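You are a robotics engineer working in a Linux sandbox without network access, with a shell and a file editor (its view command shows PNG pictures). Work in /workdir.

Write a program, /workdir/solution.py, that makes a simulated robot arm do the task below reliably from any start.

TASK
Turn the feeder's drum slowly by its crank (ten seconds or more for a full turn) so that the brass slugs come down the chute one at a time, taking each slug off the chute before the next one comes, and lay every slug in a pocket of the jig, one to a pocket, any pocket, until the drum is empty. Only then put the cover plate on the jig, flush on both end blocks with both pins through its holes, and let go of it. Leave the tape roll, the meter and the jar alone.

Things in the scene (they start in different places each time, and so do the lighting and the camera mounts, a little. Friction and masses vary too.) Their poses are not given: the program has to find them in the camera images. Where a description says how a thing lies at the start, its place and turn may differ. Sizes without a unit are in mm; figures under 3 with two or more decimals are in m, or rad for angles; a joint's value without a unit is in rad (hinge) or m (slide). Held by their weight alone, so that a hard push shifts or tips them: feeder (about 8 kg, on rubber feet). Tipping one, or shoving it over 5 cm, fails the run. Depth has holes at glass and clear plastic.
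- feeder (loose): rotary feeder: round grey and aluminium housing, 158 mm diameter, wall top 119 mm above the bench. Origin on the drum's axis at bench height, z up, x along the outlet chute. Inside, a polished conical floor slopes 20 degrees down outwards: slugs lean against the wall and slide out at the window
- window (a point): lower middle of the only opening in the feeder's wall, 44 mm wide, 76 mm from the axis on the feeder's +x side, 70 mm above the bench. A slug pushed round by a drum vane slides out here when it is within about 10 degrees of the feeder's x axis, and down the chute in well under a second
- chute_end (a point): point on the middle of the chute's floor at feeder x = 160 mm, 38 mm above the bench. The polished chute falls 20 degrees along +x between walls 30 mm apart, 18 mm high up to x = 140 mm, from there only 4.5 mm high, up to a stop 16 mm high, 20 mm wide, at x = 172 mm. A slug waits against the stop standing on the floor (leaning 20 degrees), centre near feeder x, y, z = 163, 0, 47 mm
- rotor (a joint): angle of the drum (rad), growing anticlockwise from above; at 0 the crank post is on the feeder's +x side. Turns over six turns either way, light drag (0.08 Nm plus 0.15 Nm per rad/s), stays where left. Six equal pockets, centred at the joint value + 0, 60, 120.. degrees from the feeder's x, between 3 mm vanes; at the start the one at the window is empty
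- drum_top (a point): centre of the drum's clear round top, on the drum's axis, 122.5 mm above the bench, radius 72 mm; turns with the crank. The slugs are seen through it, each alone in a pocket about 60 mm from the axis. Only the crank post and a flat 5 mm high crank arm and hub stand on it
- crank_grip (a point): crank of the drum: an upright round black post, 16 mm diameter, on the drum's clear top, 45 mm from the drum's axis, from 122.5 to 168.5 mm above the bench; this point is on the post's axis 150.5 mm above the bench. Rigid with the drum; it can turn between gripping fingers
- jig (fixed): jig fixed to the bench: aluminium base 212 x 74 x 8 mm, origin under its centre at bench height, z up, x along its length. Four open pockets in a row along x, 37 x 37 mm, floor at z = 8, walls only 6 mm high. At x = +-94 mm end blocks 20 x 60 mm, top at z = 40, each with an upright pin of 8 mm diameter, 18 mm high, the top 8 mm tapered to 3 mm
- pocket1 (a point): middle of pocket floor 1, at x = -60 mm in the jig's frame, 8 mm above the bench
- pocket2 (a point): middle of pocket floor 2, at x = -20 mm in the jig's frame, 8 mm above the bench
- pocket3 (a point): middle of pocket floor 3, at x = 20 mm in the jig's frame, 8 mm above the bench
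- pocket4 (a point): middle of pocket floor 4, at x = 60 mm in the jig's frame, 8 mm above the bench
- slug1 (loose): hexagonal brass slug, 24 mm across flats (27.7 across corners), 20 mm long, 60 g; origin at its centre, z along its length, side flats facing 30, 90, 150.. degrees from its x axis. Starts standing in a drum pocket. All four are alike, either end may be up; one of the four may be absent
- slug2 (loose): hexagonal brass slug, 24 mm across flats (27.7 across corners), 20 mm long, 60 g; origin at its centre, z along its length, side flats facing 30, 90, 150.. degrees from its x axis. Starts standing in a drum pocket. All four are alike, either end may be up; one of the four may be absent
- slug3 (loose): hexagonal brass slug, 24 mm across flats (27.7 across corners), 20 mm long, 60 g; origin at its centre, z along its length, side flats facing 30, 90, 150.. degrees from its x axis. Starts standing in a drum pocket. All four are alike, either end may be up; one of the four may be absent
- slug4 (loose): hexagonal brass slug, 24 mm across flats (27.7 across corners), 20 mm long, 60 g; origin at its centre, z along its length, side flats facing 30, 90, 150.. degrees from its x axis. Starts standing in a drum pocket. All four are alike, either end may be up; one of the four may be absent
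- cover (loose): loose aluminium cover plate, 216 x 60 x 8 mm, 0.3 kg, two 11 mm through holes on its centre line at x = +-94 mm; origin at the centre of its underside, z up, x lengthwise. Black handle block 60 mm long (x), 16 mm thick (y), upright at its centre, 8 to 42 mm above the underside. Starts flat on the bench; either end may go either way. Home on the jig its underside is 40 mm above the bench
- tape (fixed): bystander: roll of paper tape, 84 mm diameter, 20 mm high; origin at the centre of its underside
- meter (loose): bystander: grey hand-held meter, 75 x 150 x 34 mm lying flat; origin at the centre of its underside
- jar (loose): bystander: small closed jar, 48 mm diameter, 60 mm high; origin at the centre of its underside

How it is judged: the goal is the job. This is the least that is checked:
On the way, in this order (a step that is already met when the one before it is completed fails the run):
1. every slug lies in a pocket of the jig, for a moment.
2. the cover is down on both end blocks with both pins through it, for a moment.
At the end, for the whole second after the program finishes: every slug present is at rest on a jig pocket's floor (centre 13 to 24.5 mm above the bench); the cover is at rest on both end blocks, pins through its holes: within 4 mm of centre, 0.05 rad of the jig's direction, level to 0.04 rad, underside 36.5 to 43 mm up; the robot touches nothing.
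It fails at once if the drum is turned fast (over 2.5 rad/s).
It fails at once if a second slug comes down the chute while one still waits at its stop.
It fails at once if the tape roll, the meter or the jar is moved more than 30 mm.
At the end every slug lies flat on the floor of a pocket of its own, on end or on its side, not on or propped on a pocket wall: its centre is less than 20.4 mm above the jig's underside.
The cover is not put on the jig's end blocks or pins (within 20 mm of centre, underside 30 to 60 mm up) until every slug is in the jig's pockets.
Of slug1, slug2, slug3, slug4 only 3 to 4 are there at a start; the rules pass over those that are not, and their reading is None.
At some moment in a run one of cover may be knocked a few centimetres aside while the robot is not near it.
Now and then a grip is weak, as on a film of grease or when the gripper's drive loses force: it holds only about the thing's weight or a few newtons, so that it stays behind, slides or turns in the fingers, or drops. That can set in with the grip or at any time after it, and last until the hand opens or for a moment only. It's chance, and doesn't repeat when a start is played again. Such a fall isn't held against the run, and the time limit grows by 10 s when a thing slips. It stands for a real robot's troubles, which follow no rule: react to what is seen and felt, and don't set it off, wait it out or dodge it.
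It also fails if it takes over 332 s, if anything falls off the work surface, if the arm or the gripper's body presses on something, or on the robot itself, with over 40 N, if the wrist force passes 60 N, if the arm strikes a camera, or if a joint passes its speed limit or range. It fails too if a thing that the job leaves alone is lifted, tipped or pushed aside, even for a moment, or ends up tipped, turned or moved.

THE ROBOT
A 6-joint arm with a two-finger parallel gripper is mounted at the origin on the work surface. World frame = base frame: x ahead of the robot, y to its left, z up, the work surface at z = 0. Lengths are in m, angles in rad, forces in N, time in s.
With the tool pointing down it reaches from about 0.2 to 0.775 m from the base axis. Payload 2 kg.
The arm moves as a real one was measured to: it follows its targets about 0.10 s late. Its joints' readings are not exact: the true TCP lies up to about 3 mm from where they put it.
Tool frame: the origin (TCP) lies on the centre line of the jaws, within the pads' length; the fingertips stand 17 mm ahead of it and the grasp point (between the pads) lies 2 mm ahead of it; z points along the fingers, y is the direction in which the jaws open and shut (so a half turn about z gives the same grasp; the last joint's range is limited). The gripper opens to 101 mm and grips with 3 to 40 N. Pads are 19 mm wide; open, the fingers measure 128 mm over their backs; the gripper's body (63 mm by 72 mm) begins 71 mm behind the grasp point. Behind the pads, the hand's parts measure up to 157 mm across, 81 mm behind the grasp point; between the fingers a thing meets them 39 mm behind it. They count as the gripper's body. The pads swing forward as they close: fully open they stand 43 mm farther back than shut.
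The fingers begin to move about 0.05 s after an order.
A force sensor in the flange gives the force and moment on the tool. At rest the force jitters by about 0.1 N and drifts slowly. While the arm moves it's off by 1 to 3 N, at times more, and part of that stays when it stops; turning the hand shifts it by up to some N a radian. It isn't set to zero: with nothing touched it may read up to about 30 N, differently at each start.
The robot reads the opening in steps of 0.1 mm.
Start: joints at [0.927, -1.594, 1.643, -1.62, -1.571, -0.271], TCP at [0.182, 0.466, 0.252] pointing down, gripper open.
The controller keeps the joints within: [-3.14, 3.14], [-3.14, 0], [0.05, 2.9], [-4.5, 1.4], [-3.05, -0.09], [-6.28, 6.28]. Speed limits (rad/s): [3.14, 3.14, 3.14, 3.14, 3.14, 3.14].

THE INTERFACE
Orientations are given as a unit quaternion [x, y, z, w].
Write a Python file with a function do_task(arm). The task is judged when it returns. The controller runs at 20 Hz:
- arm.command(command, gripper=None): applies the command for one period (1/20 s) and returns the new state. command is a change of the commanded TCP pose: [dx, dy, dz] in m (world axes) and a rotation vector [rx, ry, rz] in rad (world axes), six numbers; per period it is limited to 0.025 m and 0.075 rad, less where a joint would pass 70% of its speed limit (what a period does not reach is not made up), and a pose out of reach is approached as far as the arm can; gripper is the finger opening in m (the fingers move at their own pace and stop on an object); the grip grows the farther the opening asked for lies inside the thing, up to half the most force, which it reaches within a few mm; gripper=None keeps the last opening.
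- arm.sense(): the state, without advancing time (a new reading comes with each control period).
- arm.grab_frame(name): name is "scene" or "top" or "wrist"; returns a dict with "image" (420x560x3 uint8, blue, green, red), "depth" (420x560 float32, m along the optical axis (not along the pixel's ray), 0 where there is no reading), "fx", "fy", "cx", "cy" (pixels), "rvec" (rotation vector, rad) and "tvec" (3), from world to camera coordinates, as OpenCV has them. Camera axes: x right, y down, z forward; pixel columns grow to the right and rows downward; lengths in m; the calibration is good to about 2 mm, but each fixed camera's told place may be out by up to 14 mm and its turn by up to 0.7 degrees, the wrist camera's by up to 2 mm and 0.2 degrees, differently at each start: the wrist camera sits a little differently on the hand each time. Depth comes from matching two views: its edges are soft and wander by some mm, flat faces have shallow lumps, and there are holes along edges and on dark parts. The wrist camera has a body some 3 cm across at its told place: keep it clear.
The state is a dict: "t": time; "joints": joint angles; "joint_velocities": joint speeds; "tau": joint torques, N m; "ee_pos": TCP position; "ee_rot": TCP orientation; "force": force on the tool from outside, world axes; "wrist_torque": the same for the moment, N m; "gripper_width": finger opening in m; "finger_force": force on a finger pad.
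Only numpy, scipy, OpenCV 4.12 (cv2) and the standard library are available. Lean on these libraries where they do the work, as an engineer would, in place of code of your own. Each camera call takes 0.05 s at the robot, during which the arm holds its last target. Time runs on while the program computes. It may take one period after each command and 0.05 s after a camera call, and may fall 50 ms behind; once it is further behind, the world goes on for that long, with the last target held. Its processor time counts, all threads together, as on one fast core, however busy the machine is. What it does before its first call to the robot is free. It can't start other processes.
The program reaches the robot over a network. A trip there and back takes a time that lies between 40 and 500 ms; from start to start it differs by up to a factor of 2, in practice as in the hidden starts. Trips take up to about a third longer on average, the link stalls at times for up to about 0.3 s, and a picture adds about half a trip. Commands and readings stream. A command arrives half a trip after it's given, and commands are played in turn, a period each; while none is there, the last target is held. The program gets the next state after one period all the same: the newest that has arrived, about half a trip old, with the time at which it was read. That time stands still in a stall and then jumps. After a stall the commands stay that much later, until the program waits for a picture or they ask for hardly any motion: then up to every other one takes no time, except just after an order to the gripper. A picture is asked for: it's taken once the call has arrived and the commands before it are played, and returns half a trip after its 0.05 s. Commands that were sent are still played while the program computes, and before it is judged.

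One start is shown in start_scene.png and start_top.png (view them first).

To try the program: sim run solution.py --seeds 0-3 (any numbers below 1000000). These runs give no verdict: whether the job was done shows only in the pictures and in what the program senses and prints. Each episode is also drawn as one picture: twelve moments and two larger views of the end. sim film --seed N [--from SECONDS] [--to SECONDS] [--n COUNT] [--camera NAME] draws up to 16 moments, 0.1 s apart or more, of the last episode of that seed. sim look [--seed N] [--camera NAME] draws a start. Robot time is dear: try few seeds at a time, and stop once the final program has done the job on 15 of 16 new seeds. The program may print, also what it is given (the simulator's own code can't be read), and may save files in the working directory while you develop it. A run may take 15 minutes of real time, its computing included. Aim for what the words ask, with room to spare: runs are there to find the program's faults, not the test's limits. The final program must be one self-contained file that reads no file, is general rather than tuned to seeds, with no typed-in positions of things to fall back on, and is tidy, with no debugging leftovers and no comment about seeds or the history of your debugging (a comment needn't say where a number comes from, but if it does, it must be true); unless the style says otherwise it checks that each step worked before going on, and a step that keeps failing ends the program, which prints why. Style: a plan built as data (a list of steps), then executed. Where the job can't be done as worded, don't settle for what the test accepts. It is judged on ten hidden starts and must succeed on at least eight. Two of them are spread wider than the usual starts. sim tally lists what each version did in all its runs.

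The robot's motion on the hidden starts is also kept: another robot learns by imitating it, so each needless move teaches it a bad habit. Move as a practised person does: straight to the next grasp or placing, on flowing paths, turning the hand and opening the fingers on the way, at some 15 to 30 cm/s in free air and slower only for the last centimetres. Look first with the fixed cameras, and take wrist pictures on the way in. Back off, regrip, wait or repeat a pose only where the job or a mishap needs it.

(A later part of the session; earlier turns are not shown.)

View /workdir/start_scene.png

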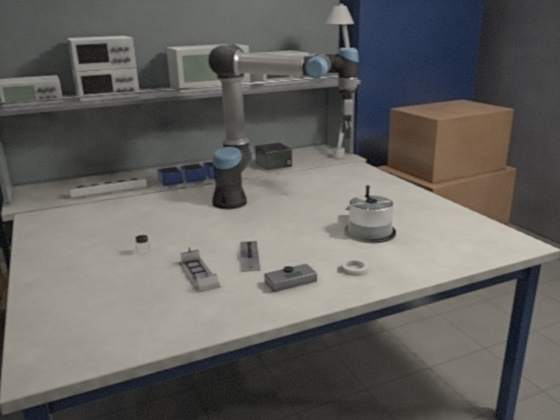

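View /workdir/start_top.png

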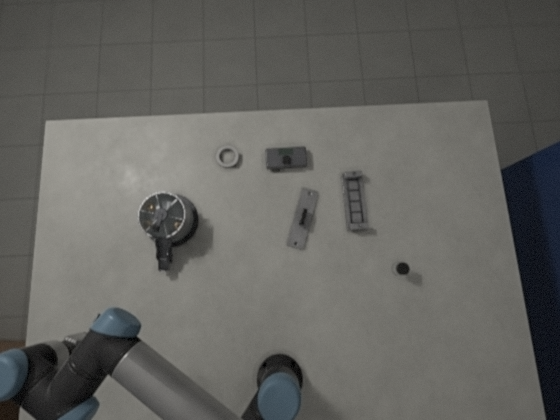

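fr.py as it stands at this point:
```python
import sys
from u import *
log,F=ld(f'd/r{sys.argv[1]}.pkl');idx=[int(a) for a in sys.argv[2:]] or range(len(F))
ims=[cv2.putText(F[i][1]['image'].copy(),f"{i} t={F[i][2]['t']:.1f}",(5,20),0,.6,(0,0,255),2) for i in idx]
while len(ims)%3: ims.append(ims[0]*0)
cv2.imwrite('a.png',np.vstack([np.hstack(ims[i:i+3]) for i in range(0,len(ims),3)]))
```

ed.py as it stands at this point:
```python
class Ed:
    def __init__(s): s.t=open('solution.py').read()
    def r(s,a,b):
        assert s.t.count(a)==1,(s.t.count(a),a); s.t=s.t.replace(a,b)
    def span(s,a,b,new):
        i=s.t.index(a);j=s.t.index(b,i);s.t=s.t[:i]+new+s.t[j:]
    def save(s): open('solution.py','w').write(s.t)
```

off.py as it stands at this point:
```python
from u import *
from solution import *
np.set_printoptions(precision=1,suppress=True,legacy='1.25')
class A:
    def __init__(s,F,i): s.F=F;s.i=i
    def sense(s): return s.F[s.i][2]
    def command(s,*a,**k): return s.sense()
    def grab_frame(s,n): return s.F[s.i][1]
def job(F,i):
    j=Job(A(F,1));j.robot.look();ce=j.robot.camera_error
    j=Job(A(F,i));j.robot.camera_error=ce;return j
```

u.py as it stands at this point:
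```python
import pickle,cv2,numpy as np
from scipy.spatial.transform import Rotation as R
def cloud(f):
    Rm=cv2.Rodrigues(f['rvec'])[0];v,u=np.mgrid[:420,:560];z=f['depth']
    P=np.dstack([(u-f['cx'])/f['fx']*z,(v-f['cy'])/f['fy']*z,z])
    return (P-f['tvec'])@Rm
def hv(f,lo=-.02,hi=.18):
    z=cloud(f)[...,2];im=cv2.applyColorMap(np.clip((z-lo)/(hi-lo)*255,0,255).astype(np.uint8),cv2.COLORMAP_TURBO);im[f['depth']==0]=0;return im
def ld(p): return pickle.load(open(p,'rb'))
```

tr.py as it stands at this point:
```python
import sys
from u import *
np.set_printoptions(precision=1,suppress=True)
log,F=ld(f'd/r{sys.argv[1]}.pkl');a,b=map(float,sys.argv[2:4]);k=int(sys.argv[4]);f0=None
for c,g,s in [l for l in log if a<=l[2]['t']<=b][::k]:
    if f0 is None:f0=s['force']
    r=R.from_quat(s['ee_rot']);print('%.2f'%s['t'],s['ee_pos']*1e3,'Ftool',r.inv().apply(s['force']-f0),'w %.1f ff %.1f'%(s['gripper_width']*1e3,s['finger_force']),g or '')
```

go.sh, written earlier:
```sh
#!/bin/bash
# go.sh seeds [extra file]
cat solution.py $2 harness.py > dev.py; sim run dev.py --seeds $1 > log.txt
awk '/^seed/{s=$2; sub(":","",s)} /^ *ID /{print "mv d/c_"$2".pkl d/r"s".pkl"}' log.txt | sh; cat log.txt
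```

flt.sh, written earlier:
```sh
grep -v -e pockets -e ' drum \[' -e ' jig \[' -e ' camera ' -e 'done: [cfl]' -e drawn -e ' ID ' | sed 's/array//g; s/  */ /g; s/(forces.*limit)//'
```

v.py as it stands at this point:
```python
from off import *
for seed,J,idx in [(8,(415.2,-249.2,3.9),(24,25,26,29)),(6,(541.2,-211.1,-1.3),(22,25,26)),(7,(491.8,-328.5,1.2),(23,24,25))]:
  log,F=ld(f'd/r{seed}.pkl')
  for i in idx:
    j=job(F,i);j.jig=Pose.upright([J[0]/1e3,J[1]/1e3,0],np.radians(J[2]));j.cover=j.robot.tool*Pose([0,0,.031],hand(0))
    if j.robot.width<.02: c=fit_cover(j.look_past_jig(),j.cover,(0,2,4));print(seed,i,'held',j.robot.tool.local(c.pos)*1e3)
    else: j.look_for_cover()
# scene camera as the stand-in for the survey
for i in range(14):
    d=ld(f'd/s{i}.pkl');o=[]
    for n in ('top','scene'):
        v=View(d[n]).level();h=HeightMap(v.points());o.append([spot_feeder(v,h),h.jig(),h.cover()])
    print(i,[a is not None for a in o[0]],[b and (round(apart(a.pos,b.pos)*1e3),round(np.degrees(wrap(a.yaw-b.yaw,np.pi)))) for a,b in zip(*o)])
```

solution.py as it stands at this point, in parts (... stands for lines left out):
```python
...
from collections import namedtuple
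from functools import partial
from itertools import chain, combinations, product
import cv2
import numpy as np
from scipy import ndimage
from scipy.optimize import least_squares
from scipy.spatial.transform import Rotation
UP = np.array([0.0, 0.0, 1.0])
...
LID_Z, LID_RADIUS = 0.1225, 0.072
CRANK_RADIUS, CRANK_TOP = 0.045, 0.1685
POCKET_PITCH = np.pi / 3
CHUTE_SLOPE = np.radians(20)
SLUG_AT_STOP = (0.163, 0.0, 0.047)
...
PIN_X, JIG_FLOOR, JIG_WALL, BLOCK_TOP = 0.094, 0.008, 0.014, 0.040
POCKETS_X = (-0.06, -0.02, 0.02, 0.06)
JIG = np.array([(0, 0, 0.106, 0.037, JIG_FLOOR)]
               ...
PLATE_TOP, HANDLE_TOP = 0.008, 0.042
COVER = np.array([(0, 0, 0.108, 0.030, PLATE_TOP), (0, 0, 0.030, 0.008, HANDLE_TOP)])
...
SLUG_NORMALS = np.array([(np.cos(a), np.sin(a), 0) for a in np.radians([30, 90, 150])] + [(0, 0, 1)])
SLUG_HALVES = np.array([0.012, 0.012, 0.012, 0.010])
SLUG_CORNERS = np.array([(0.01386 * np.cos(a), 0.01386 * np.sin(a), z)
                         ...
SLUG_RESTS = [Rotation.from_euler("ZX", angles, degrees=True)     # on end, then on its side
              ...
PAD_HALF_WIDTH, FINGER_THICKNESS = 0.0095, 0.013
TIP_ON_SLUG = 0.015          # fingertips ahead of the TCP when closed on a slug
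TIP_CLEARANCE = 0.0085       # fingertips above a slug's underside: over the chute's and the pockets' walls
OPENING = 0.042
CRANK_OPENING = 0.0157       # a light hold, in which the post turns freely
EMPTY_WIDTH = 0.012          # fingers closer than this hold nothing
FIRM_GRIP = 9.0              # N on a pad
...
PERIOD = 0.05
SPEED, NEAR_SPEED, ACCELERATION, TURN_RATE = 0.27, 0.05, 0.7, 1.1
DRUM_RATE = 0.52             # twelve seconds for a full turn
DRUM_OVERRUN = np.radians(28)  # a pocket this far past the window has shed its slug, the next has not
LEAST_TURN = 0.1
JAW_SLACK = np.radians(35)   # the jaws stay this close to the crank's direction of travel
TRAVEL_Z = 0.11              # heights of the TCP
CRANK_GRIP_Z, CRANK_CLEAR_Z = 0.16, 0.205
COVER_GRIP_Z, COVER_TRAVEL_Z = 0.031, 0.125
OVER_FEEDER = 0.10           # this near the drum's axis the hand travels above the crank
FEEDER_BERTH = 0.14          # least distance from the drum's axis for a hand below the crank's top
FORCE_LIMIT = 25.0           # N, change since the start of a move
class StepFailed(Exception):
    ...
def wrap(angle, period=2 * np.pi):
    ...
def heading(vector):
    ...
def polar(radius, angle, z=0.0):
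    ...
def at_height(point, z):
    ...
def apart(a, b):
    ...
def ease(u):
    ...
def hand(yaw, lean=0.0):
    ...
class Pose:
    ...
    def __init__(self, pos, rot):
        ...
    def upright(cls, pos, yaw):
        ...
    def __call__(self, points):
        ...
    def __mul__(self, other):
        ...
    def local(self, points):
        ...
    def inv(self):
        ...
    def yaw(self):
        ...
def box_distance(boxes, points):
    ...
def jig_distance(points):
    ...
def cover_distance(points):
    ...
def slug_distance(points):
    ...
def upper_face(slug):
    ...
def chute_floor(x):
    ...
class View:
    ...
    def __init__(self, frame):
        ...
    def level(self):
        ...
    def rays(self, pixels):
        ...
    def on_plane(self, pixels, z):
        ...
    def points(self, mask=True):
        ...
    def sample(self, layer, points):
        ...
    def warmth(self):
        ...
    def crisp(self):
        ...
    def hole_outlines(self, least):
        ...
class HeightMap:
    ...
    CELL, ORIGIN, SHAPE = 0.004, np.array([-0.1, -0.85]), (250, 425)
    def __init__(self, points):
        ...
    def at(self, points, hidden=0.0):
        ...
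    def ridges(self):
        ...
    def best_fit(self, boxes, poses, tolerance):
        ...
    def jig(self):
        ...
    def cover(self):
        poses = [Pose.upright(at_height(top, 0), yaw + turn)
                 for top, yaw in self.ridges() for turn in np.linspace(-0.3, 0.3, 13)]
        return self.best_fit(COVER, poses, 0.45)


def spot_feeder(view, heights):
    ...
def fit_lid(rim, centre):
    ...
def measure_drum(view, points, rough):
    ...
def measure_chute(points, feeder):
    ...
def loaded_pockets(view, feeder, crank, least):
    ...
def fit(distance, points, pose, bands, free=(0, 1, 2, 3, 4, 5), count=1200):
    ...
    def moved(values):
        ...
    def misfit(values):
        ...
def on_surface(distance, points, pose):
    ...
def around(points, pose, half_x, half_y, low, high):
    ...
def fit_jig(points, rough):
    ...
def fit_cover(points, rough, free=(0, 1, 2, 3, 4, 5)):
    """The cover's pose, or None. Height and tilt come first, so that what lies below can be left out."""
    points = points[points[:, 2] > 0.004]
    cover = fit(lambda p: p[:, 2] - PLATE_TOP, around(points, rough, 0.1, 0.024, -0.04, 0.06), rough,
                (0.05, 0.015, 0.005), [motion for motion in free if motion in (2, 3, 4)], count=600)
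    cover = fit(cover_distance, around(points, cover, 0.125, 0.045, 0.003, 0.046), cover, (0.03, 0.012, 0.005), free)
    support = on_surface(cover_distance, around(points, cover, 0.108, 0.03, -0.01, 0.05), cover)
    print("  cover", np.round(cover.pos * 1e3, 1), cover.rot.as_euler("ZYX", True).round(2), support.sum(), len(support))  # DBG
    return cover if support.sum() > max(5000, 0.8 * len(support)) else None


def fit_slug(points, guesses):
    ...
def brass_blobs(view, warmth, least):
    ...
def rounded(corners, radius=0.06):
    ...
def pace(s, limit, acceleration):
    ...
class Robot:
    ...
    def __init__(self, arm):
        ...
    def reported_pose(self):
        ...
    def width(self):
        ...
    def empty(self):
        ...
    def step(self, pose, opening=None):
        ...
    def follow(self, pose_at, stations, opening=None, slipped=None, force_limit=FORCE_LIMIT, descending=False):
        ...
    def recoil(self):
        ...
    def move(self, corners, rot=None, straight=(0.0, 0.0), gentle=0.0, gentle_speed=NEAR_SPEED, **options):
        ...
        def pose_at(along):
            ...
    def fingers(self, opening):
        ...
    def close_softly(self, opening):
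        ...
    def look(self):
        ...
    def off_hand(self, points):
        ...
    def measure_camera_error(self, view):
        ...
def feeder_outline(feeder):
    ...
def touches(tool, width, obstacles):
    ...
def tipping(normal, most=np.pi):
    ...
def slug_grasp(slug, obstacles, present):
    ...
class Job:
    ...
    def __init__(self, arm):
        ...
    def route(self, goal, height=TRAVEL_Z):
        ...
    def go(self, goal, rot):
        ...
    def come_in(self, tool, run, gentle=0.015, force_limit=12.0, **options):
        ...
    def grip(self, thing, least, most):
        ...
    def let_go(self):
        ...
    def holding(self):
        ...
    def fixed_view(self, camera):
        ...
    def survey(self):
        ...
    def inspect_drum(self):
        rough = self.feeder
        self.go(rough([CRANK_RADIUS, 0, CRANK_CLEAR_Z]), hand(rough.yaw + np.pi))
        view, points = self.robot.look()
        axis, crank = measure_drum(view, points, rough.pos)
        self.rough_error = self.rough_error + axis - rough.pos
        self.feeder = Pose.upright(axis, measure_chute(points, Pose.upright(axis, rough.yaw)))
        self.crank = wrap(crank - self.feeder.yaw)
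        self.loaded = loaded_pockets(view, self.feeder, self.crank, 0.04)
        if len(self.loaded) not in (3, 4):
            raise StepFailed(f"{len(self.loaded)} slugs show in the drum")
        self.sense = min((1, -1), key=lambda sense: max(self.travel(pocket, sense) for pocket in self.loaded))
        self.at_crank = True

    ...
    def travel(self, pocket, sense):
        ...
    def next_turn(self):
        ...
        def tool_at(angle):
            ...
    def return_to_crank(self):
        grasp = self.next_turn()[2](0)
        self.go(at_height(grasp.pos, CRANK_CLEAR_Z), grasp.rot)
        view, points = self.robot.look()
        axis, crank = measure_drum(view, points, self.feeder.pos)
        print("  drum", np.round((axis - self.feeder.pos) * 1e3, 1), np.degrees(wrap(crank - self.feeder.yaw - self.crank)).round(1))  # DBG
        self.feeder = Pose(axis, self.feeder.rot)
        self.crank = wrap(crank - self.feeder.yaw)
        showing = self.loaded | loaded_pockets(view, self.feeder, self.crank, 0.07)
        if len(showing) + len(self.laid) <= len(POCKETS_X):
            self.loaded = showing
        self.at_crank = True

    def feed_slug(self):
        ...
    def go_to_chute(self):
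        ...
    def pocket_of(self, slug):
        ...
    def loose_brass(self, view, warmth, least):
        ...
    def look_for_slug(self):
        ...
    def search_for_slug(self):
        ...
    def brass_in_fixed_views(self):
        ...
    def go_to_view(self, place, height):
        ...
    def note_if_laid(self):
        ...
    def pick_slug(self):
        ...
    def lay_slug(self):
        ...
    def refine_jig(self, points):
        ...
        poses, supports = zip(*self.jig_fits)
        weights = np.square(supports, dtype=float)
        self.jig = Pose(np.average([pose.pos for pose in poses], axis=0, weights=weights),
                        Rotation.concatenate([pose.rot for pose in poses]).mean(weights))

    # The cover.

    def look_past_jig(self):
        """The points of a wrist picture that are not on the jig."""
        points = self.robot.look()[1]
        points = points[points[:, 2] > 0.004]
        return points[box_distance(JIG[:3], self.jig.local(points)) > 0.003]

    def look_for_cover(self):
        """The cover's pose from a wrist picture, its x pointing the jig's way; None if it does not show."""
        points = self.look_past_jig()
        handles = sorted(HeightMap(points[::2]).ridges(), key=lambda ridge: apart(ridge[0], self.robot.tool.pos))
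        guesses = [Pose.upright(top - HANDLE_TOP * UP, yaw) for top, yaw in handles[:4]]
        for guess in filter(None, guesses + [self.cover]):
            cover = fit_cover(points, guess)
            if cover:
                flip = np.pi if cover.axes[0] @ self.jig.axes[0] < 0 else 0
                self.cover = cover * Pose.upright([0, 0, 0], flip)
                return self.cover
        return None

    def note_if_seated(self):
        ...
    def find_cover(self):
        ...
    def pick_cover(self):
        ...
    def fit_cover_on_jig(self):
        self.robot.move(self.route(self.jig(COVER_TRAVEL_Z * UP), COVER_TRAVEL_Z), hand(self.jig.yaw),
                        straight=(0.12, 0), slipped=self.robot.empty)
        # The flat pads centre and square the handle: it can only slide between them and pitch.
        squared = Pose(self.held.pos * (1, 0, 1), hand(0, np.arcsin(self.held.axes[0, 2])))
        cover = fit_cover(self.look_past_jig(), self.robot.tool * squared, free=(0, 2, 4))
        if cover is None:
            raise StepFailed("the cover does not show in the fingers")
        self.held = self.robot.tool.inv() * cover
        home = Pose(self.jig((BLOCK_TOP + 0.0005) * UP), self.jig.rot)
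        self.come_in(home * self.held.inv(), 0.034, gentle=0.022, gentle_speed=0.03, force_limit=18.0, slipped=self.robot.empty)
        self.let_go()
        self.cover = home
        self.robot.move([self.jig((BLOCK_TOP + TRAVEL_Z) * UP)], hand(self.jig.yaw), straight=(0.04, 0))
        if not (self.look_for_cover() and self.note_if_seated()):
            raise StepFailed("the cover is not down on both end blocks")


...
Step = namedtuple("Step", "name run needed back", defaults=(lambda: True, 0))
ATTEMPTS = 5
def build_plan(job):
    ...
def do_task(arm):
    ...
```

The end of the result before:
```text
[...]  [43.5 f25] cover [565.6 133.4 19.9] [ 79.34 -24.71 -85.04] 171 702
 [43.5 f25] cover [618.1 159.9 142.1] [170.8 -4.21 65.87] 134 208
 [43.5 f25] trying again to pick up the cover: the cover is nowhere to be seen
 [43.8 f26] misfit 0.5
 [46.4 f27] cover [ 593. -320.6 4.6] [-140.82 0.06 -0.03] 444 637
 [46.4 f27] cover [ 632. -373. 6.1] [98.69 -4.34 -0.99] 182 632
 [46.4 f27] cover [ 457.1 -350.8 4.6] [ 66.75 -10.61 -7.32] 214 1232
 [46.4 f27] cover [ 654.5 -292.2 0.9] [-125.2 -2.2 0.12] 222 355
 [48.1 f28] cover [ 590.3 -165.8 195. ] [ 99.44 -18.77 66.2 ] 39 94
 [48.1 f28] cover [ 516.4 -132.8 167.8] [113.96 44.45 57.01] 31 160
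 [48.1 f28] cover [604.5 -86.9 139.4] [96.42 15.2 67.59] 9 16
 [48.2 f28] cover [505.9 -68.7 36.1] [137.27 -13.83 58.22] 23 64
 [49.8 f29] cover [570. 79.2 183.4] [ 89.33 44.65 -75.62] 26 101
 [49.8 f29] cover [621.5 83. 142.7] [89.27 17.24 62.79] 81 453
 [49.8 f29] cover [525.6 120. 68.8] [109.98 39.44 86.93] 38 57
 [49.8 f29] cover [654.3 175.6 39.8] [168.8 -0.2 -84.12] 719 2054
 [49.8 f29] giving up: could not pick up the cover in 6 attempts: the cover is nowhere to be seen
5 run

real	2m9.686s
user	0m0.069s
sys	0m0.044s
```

```bash
cd /workdir; python3 fr.py 14 4 5 6 9 10 11
```

View /workdir/a.png

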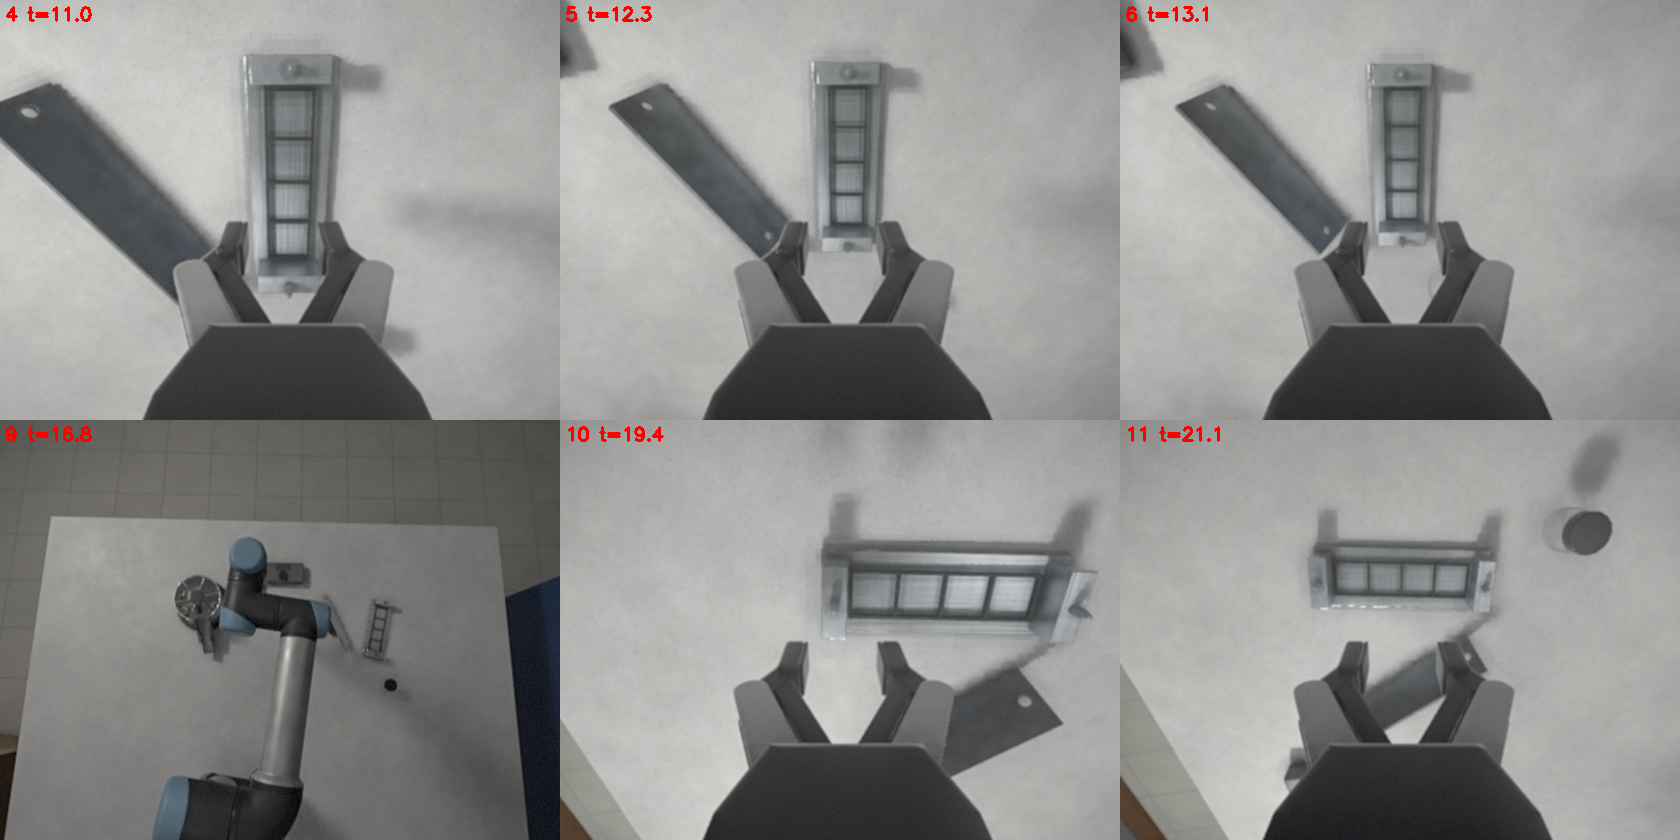

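```bash
cd /workdir; python3 - <<'E'
from ed import *
e=Ed()
e.r('poses, 0.45)','poses, 0.35)')
e.r('''    return cover if support.sum() > max(5000, 0.8 * len(support)) else None''','''    handle = around(points, cover, 0.03, 0.008, HANDLE_TOP - 0.003, HANDLE_TOP + 0.003)
    print("  handle", len(handle))  # DBG
    return cover if support.sum() > max(4000, 0.8 * len(support)) and len(handle) > 100 else None''')
e.span('    def look_past_jig','        points = points[points','''    def off_jig(self, points):
        """The points that are neither on the bench nor on the jig."""
''')
e.r('''        points = self.look_past_jig()
        handles = sorted(HeightMap(points[::2]).ridges(), key''','''        view, points = self.robot.look()
        points = self.off_jig(points)
        heights = HeightMap(self.off_jig(self.robot.off_hand(view.points(view.crisp()))))
        handles = sorted(heights.ridges(), key''')
e.r('fit_cover(self.look_past_jig(),','fit_cover(self.off_jig(self.robot.look()[1]),')
e.save()
E
cat > v.py <<'E'
from off import *
for seed,J,idx in [(10,(597.8,-200.7,-5.24),(3,4,5,8)),(11,(469.6,-391.2,13.3),(4,5)),(13,(523.3,-409.5,16.7),(5,6))]:
  log,F=ld(f'd/r{seed}.pkl')
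  for i in idx:
    j=job(F,i);j.jig=Pose.upright([J[0]/1e3,J[1]/1e3,0],np.radians(J[2]));print(seed,i,j.look_for_cover() is not None)
E
python3 v.py | grep -v camera
cp fault.py fault3.py; cat >> fault3.py <<'E'
_F=FAULT
def FAULT(s,c,g):
    if g is not None and abs(g-CRANK_OPENING)<1e-9:
        s.cc=getattr(s,'cc',0)+1
        if s.cc==6: s.ct=18
    if getattr(s,'ct',0):
        s.ct-=1
        if s.ct==0: print('CRANKFAULT'); return c,0.03
    return _F(s,c,g)
E
time bash go.sh 15-17 fault3.py | sh flt.sh | grep -v -e misfit -e handle
```

```text
  cover [488.5  33.8  -0. ] [-153.2   -0.    -0. ] 14576 15506
  handle 1176
10 3 True
  cover [ 586.3 -118.1    0. ] [169.7  -0.    0.3] 10177 10959
  handle 957
10 4 True
  cover [ 586.8 -118.5   -0.1] [169.8  -0.   -0.1] 14590 15443
  handle 1135
10 5 True
  cover [ 598.3 -201.3   40. ] [174.6  -0.    0.1] 14162 15296
  handle 1153
10 8 True
  cover [ 458.  -279.6   -0. ] [178.3  -0.1  -0. ] 11289 12074
  handle 1085
11 4 True
  cover [ 458.1 -279.7   -0.1] [177.9  -0.   -0. ] 14610 15471
  handle 1125
11 5 True
  cover [ 522.6 -409.6   39.7] [-162.9    0.1   -0. ] 14759 15872
  handle 1166
13 5 True
  cover [ 523.5 -409.3   39.7] [-165.8    0.    -0.2] 14110 15360
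  handle 1127
13 6 True
seed 15: ran (78.13 s, 1.69 s of it while the program computed)
 peaks : {'wrist_N': 11.88, 'joint_speed': 0.49}
 printed:
 [10.1 f2] slug 989 0.94 (([310.8, 341.7, 47.4]), ([-167.6, 17.5, 11.4]))
 [10.2 f2] grasp [ 0. 0. 13.2] [0. 0. 0.]
 [11.5 f2] done: pick up slug 1
 [11.9 f2] INJECT [0.303 0.344 0.07 ]
 [12.4 f2] trying again to lay slug 1 in the jig: the fingers lost their hold
 [13.1 f3] slug 344 0.85 (([270.9, 232.5, 10.1]), ([-159.6, 1.1, -3.7]))
 [14.0 f4] slug 729 0.94 (([270.9, 235.5, 10.3]), ([169.5, -0.4, 1. ]))
 [14.0 f4] grasp [-0. -0. 13.2] [0. 0. 0.]
 [15.5 f4] done: pick up slug 1
 [18.4 f5] slug 1652 0.87 (([ 394. , -219.6, 96.3]), ([-159.8, 0.4, -0.6]))
 [19.9 f6] slug 1729 0.94 (([ 394.5, -223.5, 18.2]), ([169.7, 1.2, -0.6]))
 [19.9 f6] LAID [-59.6 -0.2 18.2]
 [24.9 f7] CRANKFAULT
 [25.4 f7] cranking stopped early: the fingers lost their hold
 [27.8 f8] trying again to crank slug 2 down the chute: no slug came down the chute
 [35.5 f10] slug 949 0.94 (([310.8, 341.9, 47.1]), ([-169.9, 18.7, 11.2]))
 [35.5 f10] grasp [ 0. 0. 13.] [0. 0. 0.]
 [36.9 f10] done: pick up slug 2
 [37.1 f10] INJECT [0.307 0.343 0.06 ]
 [37.8 f10] trying again to lay slug 2 in the jig: the fingers lost their hold
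 [38.8 f11] slug 601 0.91 (([310.5, 341.6, 47. ]), ([-172.6, 19. , 9.3]))
 [39.0 f12] slug 586 0.89 (([310.7, 341.6, 46.9]), ([-171.4, 16. , 11.7]))
 [39.0 f12] grasp [ 0. 0. 12.7] [0. 0. 0.]
 [40.3 f12] done: pick up slug 2
 [43.5 f13] slug 1733 0.92 (([ 434.4, -228.1, 97.2]), ([-158. , 1.2, 0.2]))
 [45.0 f14] slug 1668 0.94 (([ 433.8, -229.4, 18. ]), ([-158.2, 0.7, -0.2]))
 [45.0 f14] LAID [-19.9 -0.4 18. ]
 [56.3 f16] slug 955 0.95 (([310.6, 341.4, 47.2]), ([-165.4, 17.1, 13.5]))
 [56.3 f16] grasp [ 0. -0. 12.9] [0. 0. 0.]
 [57.5 f16] done: pick up slug 3
 [60.2 f16] INJECT [ 0.458 -0.186 0.11 ]
 [60.7 f16] trying again to lay slug 3 in the jig: the fingers lost their hold
 [61.4 f17] slug 776 0.93 (([ 470.5, -298. , 10.1]), ([-150.6, -0.6, 0.8]))
 [62.3 f18] slug 698 0.93 (([ 469.2, -298.1, 10.2]), ([-154.3, -0.9, 0.5]))
 [62.4 f18] grasp [-0. -0. 13.3] [52. 0. 0.]
 [64.4 f18] done: pick up slug 3
 [66.0 f19] slug 1665 0.93 (([ 473.7, -234.2, 96.1]), ([-101.1, 1. , 0.2]))
 [67.5 f20] slug 1626 0.94 (([ 473.4, -234.7, 18. ]), ([-158.9, 1.2, 0. ]))
 [67.5 f20] LAID [20. 0.1 18. ]
 [70.2 f22] cover [436.4 87.4 -0.1] [171.15 0. -0.1 ] 14719 15591
 [70.2 f22] holes [[-156.3, 314.8, -0.1], [31.7, 312.6, -0.1]]
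 [71.7 f22] done: pick up the cover
 [73.9 f23] cover [ 453.4 -231.9 93.5] [-8.17 -0.01 -0. ] 19739 20969
 [75.0 f23] INJECT [ 0.454 -0.232 0.086]
 [76.7 f24] cover [ 454. -231.3 39.9] [171.28 -0.04 -0.07] 14583 15557
 [76.7 f24] holes [[-93.6, 1.6, 39.9], [94.4, -0.2, 39.8]]
 [76.7 f24] done: put the cover on the jig
seed 16: ran (92.32 s, 1.98 s of it while the program computed)
 peaks : {'wrist_N': 16.16, 'joint_speed': 0.5}
 printed:
 [9.8 f2] slug 973 0.94 (([330.9, 295.1, 47.3]), ([-157.4, 18.5, 9.5]))
 [9.8 f2] grasp [-0. 0. 13.3] [0. 0. 0.]
 [11.1 f2] done: pick up slug 1
 [13.5 f2] INJECT [ 0.507 -0.093 0.11 ]
 [14.1 f2] trying again to lay slug 1 in the jig: the fingers lost their hold
 [14.9 f3] slug 830 0.88 (([ 539.3, -154. , 18. ]), ([-148.5, 2. , 0.3]))
 [15.2 f4] slug 837 0.86 (([ 539.5, -153.9, 18. ]), ([-149.6, -0.1, 0.5]))
 [15.2 f4] grasp [ 0. -0. 13.4] [0. 0. 0.]
 [16.6 f4] done: pick up slug 1
 [17.7 f5] slug 1646 0.94 (([ 535.3, -148.4, 96. ]), ([-144.5, -0.1, -0.8]))
 [19.1 f6] slug 1656 0.93 (([ 534. , -150.5, 18. ]), ([-143.7, 0.4, -0.5]))
 [19.2 f6] LAID [-60. 0.4 18. ]
 [23.6 f7] CRANKFAULT
 [24.1 f7] cranking stopped early: the fingers lost their hold
 [26.6 f8] trying again to crank slug 2 down the chute: no slug came down the chute
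 [33.9 f10] slug 980 0.94 (([331.1, 294.8, 47.3]), ([-150.7, 19.1, 11.4]))
 [33.9 f10] grasp [-0. -0. 13.] [0. 0. 0.]
 [35.2 f10] done: pick up slug 2
 [36.8 f10] INJECT [0.427 0.099 0.11 ]
 [37.4 f10] trying again to lay slug 2 in the jig: the fingers lost their hold
 [38.4 f11] slug 939 0.93 (([486.1, 109.5, 11.9]), ([-140.7, -0.3, 90.3]))
 [39.7 f12] slug 677 0.96 (([487.6, 110.4, 12. ]), ([-141.3, -0.2, 89. ]))
 [39.7 f12] grasp [ 0. -0. 11.3] [-30. 0. 0.]
 [41.5 f12] done: pick up slug 2
 [43.7 f13] slug 1218 0.96 (([ 573.4, -144.3, 98.2]), ([-172.3, 1.5, 90.7]))
 [45.6 f14] slug 1390 0.97 (([ 574.2, -147.6, 20. ]), ([-171.1, 1. , 91. ]))
 [45.6 f14] LAID [-19.7 -1.4 20. ]
 [56.2 f16] slug 978 0.94 (([332.4, 297.4, 47.6]), ([-166. , 20.6, 6.8]))
 [56.3 f16] grasp [-0. -0. 13.1] [7. 0. 0.]
 [57.6 f16] done: pick up slug 3
 [58.5 f16] INJECT [0.353 0.237 0.11 ]
 [59.0 f16] trying again to lay slug 3 in the jig: the fingers lost their hold
 [59.7 f17] slug 654 0.95 (([439.2, 168.9, 11.9]), ([-124.1, 2. , 88.2]))
 [60.0 f18] slug 645 0.93 (([439. , 169.2, 11.9]), ([-120. , 3.3, 89.4]))
 [60.0 f18] grasp [-0. -0. 11.5] [112. 3. -13.]
 [62.9 f18] done: pick up slug 3
 [66.0 f19] slug 1188 0.96 (([ 614.3, -139.3, 97.9]), ([ 5.2, -62.9, 88.9]))
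 [67.6 f20] slug 1328 0.96 (([ 614.4, -143.5, 19.8]), ([-173.1, 0.4, 89.7]))
 [67.6 f20] LAID [20.6 -2. 19.8]
 [76.6 f22] slug 965 0.94 (([331.9, 294.1, 47.6]), ([-138.1, 16.4, 14.7]))
 [76.6 f22] grasp [-0. -0. 13.] [-7. 0. 0.]
 [77.9 f22] done: pick up slug 4
 [81.0 f23] slug 1658 0.93 (([ 653.8, -136.4, 96.4]), ([-78.7, 0.2, -0.1]))
 [81.8 f23] INJECT [ 0.653 -0.138 0.06 ]
 [82.5 f24] slug 1548 0.92 (([ 654.2, -137. , 18. ]), ([-139. , 0.5, 0.4]))
 [82.5 f24] LAID [60.8 -0.1 18. ]
 [84.6 f26] cover [480.2 -0.1 -0.1] [-168.77 0.05 0.15] 14581 15481
 [84.6 f26] holes [[-189.6, 148.8, -0.1], [-2.2, 163.6, 0.0]]
 [86.1 f26] done: pick up the cover
 [88.0 f27] cover [ 593.5 -144.1 93.3] [ 6.73 0.11 -0. ] 19881 21070
 [90.9 f28] cover [ 593.9 -144. 40. ] [-172.79 0.01 0.13] 14380 15456
 [90.9 f28] holes [[-93.8, -0.8, 39.9], [94.2, 0.8, 40.0]]
 [90.9 f28] done: put the cover on the jig
seed 17: ran (96.07 s, 2.33 s of it while the program computed)
 peaks : {'wrist_N': 14.03, 'joint_speed': 0.45}
 printed:
 [9.7 f2] slug 1060 0.93 (([348.6, 329. , 47.3]), ([-151.2, 19.5, 9.5]))
 [9.7 f2] grasp [-0. 0. 13.] [0. 0. 0.]
 [11.0 f2] done: pick up slug 1
 [11.3 f2] INJECT [0.344 0.329 0.061]
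 [11.8 f2] trying again to lay slug 1 in the jig: the fingers lost their hold
 [12.6 f3] slug 1082 0.91 (([348.7, 328.7, 47.4]), ([-148. , 16.8, 10.3]))
 [12.9 f4] slug 1090 0.9 (([348.7, 328.6, 47.3]), ([-146.8, 17.4, 11. ]))
 [12.9 f4] grasp [-0. -0. 13.3] [0. 0. 0.]
 [14.2 f4] done: pick up slug 1
 [17.9 f5] slug 1726 0.9 (([ 431.7, -345.7, 96.2]), ([-152.6, 0.6, 0.8]))
 [19.5 f6] slug 1711 0.94 (([ 434.1, -342.5, 18.1]), ([-157.2, 0.3, 0.6]))
 [19.6 f6] LAID [-60. -0.1 18.1]
 [25.3 f7] CRANKFAULT
 [25.8 f7] cranking stopped early: the fingers lost their hold
 [28.2 f8] trying again to crank slug 2 down the chute: no slug came down the chute
 [36.0 f10] slug 1091 0.91 (([349.8, 328.6, 47.6]), ([-171.9, 21.3, 2.8]))
 [36.0 f10] grasp [ 0. 0. 13.1] [-7. 0. 0.]
 [37.4 f10] done: pick up slug 2
 [41.1 f11] slug 1590 0.88 (([ 475.1, -343.5, 96.6]), ([-179.8, 0.2, -0.2]))
 [41.2 f11] INJECT [ 0.474 -0.346 0.11 ]
 [41.9 f11] trying again to lay slug 2 in the jig: the fingers lost their hold
 [42.8 f12] slug 891 0.91 (([ 470.5, -344.5, 17.9]), ([-178.9, 1.4, 0.5]))
 [43.0 f13] slug 872 0.91 (([ 470.6, -344. , 17.8]), ([-178.4, 2.1, 0.2]))
 [43.1 f13] done: pick up slug 2
 [54.9 f15] slug 1057 0.91 (([350.4, 327.3, 47.9]), ([-177.7, 21.4, 1.8]))
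 [54.9 f15] grasp [ 0. -0. 13.2] [0. 0. 0.]
 [56.2 f15] done: pick up slug 3
 [60.0 f16] slug 1620 0.91 (([ 514.7, -347.2, 96.4]), ([179.8, 0.7, -0.4]))
 [61.6 f17] slug 1721 0.94 (([ 514.1, -349.5, 18. ]), ([178.3, 0.7, 0.2]))
 [61.7 f17] LAID [20.2 -0.6 18. ]
 [71.1 f19] slug 1060 0.91 (([350. , 331.7, 47.6]), ([-167.3, 22. , 4.3]))
 [71.2 f19] grasp [ 0. -0. 12.9] [-7. 0. 0.]
 [72.5 f19] done: pick up slug 4
 [73.5 f19] INJECT [0.362 0.229 0.11 ]
 [74.1 f19] trying again to lay slug 4 in the jig: the fingers lost their hold
 [74.7 f20] slug 669 0.94 (([423.3, 137.1, 10. ]), ([-156. , -0.8, 0.6]))
 [75.0 f21] slug 666 0.96 (([423.9, 137.3, 10. ]), ([-155.3, -1.3, 1. ]))
 [75.1 f21] grasp [ 0. -0. 13.5] [ -0. -16. 0.]
 [76.6 f21] done: pick up slug 4
 [79.7 f22] slug 1720 0.89 (([ 554.2, -350.8, 95.8]), ([-163.8, 2.1, 0.6]))
 [81.3 f23] slug 1639 0.94 (([ 553.6, -352.1, 18. ]), ([-160.1, 0.5, -0.1]))
 [81.3 f23] LAID [59.8 0. 18. ]
 [83.5 f25] cover [ 427.7 -173.5 -0. ] [161.68 0.04 0.15] 14774 15644
 [83.5 f25] holes [[-171.1, 190.5, -0.1], [11.5, 145.7, 0.0]]
 [85.0 f25] done: pick up the cover
 [85.3 f25] INJECT [ 0.427 -0.173 0.035]
 [86.2 f25] trying again to put the cover on the jig: the fingers lost their hold
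 [87.3 f26] cover [ 426.8 -170.6 0.1] [161.16 -0.09 -0.2 ] 7270 7734
 [88.5 f27] cover [ 427.1 -170.7 -0. ] [161.1 -0.01 0.02] 14938 15798
 [88.5 f27] holes [[-171.7, 194.2, 0.0], [10.4, 147.5, -0.0]]
 [90.0 f27] done: pick up the cover
 [91.8 f28] cover [ 493.7 -347.4 93.2] [-4.54 0.05 -0. ] 19723 21041
 [94.6 f29] cover [ 493.7 -346.1 40. ] [175.31 -0.03 0.08] 14605 15633
 [94.6 f29] holes [[-94.4, 1.5, 40.0], [93.6, 1.0, 40.0]]
 [94.6 f29] done: put the cover on the jig
3 run

real	2m53.479s
user	0m0.050s
sys	0m0.022s
```

```bash
cd /workdir; cat > v.py <<'E'
from off import *
import solution,time
solution.print=lambda *a:0
rng=np.random.default_rng(0)
for seed,J,idx in [(10,(597.8,-200.7,-5.24),(3,5,8)),(13,(523.3,-409.5,16.7),(3,5,6)),(12,(630.3,-170.2,-2.7),(6,))]:
  log,F=ld(f'd/r{seed}.pkl')
  for i in idx:
    j=job(F,i);j.jig=Pose.upright([J[0]/1e3,J[1]/1e3,0],np.radians(J[2]));c=j.look_for_cover();p=j.off_jig(j.robot.look()[1]);t=time.process_time()
    o=[fit_cover(p,c*Pose.upright(rng.uniform(-.005,.005,3),rng.uniform(-.12,.12))) for k in range(8)]
    print(seed,i,np.degrees([c.yaw]+[q.yaw for q in o]),np.ptp([q.pos for q in o],axis=0)*1e3,round((time.process_time()-t)/8,3))
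E
export OMP_NUM_THREADS=1; python3 v.py; python3 - <<'E'
from ed import *
e=Ed()
e.r('''cover, (0.03, 0.012, 0.005), free)''','''cover,
                (0.03, 0.012, 0.006), free, count=4000)''')
e.r('''(PIN_X, 0, 0)]) < 0.004)''','''(PIN_X, 0, 0)]) < 0.006)''')
e.r('''    def note_if_seated(self):
''','''    def note_if_seated(self):
        """A cover that is over the jig and down at block height at both ends has the pins through it."""
''')
e.save()
E
echo; python3 v.py
cat > mp.py <<'E'
import sys
from u import *
log,F=ld(f'd/r{sys.argv[1]}.pkl');S={l[2]['t']:l[2] for l in log};t=np.array(sorted(S));P=np.array([S[k]['ee_pos'] for k in t]);w=np.array([S[k]['gripper_width'] for k in t])
v=np.r_[0,np.linalg.norm(np.diff(P,axis=0),axis=1)/np.diff(t)]
im=np.full((1000,1600,3),255,np.uint8)
def pl(x,y,c): cv2.polylines(im,[np.c_[x,y].astype(np.int32)],False,c,1,cv2.LINE_AA)
pl(t/t[-1]*1600,400-v*1000,(0,0,255));pl(t/t[-1]*1600,400-w*1000,(0,150,0));pl([0,1600],[100,100],(0,0,0))
pl(450-P[:,1]*800,1000-P[:,0]*800,(255,0,0));pl(1250-P[:,1]*800,900-P[:,2]*1200,(255,0,0))
cv2.imwrite('a.png',im)
E
bash go.sh 18 | sh flt.sh | grep -v -e misfit -e handle -e slug; python3 mp.py 18; python3 tr.py 18 3.2 5 2
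```

View /workdir/a.png

```text
10 3 [26.8 26.7 26.6 26.6 26.8 26.3 27.1 26.5 26.9] [0.5 0.9 0.1] 0.025
10 5 [-10.2 -10.3 -10.5 -10.2 -10.3 -10.3 -10.5 -10.  -10.5] [0.4 0.4 0.1] 0.024
10 8 [-5.4 -5.2 -4.9 -5.2 -5.  -5.4 -5.4 -5.4 -4.8] [0.2 1.6 0.1] 0.025
13 3 [15.3 15.3 14.8 15.3 15.1 15.2 15.2 15.4 14.7] [0.7 0.9 0.1] 0.023
13 5 [17.1 16.2 16.2 16.5 16.4 16.2 17.1 17.5 17.1] [0.8 1.5 0.1] 0.026
13 6 [14.2 16.7 16.2 16.3 16.8 16.6 17.2 16.6 16.7] [0.5 1.4 0.1] 0.023
12 6 [-1.6 -3.9 -2.9 -2.9 -3.  -2.9 -3.5 -2.7 -2.5] [0.8 1.2 0.1] 0.028

10 3 [26.7 26.9 26.8 26.6 26.9 26.7 26.8 26.8 26.9] [0.1 0.2 0. ] 0.035
10 5 [-10.3 -10.3 -10.4 -10.3 -10.4 -10.3 -10.4 -10.5 -10.4] [0.2 0.3 0. ] 0.037
10 8 [-5.1 -4.8 -4.9 -4.7 -4.6 -4.6 -4.6 -4.6 -4.6] [0.4 0.4 0. ] 0.04
13 3 [15.1 15.1 15.2 15.  15.1 15.2 14.9 15.1 15.1] [0.2 0.3 0. ] 0.037
13 5 [17.  16.1 15.9 16.1 16.1 15.9 16.3 16.  16.1] [0.3 0.8 0. ] 0.041
13 6 [17.4 16.9 16.4 16.5 17.2 16.4 16.7 16.7 16.4] [0.2 0.4 0. ] 0.04
12 6 [-1.9 -3.  -3.2 -3.3 -3.3 -3.1 -3.2 -3.3 -3.1] [0.2 0.5 0. ] 0.041
seed 18: ran (74.92 s, 2.33 s of it while the program computed)
 peaks : {'wrist_N': 12.86, 'joint_speed': 0.51}
 printed:
 [9.9 f2] grasp [ 0. 0. 13.2] [0. 0. 0.]
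 [16.1 f4] LAID [-60.1 -0.3 18.1]
 [25.1 f6] grasp [ 0. -0. 13.5] [0. 0. 0.]
 [31.3 f8] LAID [-19.9 -0.6 18. ]
 [42.3 f10] grasp [ 0. -0. 13.2] [-7. 0. 0.]
 [48.9 f12] LAID [19.7 -0. 18. ]
 [58.2 f14] grasp [-0. -0. 13.2] [0. 0. 0.]
 [64.9 f16] LAID [60.4 -0.3 18. ]
 [67.2 f18] cover [595.2 26.4 -0.1] [-177.65 0. 0.04] 14893 15763
 [67.2 f18] holes [[-101.7, 201.1, -0.1], [86.2, 195.6, -0.1]]
 [68.8 f18] done: pick up the cover
 [70.8 f19] cover [ 617.2 -170.9 93.2] [ 4.01 0.05 -0. ] 20152 21271
 [73.5 f20] cover [ 616.1 -170.3 39.8] [-175.98 0.03 -0.06] 14430 15491
 [73.5 f20] holes [[-94.8, 0.7, 39.8], [93.2, 0.7, 39.9]]
 [73.5 f20] done: put the cover on the jig
1 run
3.21 [441.4 314.4 200.8] Ftool [0. 0. 0.] w 27.6 ff 0.0 
3.30 [440.  312.8 198.2] Ftool [-0.4 -0.2 -0.1] w 27.6 ff 0.0 
3.40 [439.3 311.9 195.6] Ftool [-1.1 -0.8  0. ] w 27.6 ff 0.0 
3.51 [438.8 311.2 192.7] Ftool [-1.1 -0.8  0.5] w 27.6 ff 0.0 
3.61 [438.5 310.8 190. ] Ftool [-1.2 -0.4 -0.3] w 27.6 ff 0.0 
3.71 [438.3 310.5 187. ] Ftool [-1.3 -1.5  0.7] w 27.6 ff 0.0 
3.79 [438.1 310.4 184. ] Ftool [-1.4 -0.5  0.9] w 27.6 ff 0.0 
3.91 [438.1 310.3 176.7] Ftool [-1.7 -2.3  0.6] w 27.6 ff 0.0 
4.00 [438.  310.2 168.1] Ftool [-0.7 -1.1  1.3] w 27.6 ff 0.0 
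4.11 [437.8 310.2 161.5] Ftool [-1.3 -1.5  1.6] w 27.6 ff 0.0 0.025641000000000004
4.21 [437.9 310.2 160.1] Ftool [-1.3 -1.4  1.3] w 25.9 ff 0.0 0.021641
4.30 [438.  310.2 160. ] Ftool [-1.8 -1.   0.6] w 22.1 ff 0.0 0.017640999999999997
4.41 [438.  310.2 160. ] Ftool [-2.1 -1.2  0.7] w 17.9 ff 0.0 0.0157
4.50 [438.  310.2 160. ] Ftool [-2.1 -1.2  0.1] w 15.9 ff 2.1 
4.61 [438.  310.2 160. ] Ftool [-1.9 -1.3  0.8] w 15.9 ff 2.2 
4.71 [438.  310.1 160. ] Ftool [-0.7 -2.7  1.3] w 15.9 ff 2.2 
4.81 [437.9 309.6 160. ] Ftool [-1.  -3.2  1.1] w 15.9 ff 2.2 
4.91 [437.6 308.4 160. ] Ftool [-0.5 -4.4  0.7] w 15.9 ff 2.4
```

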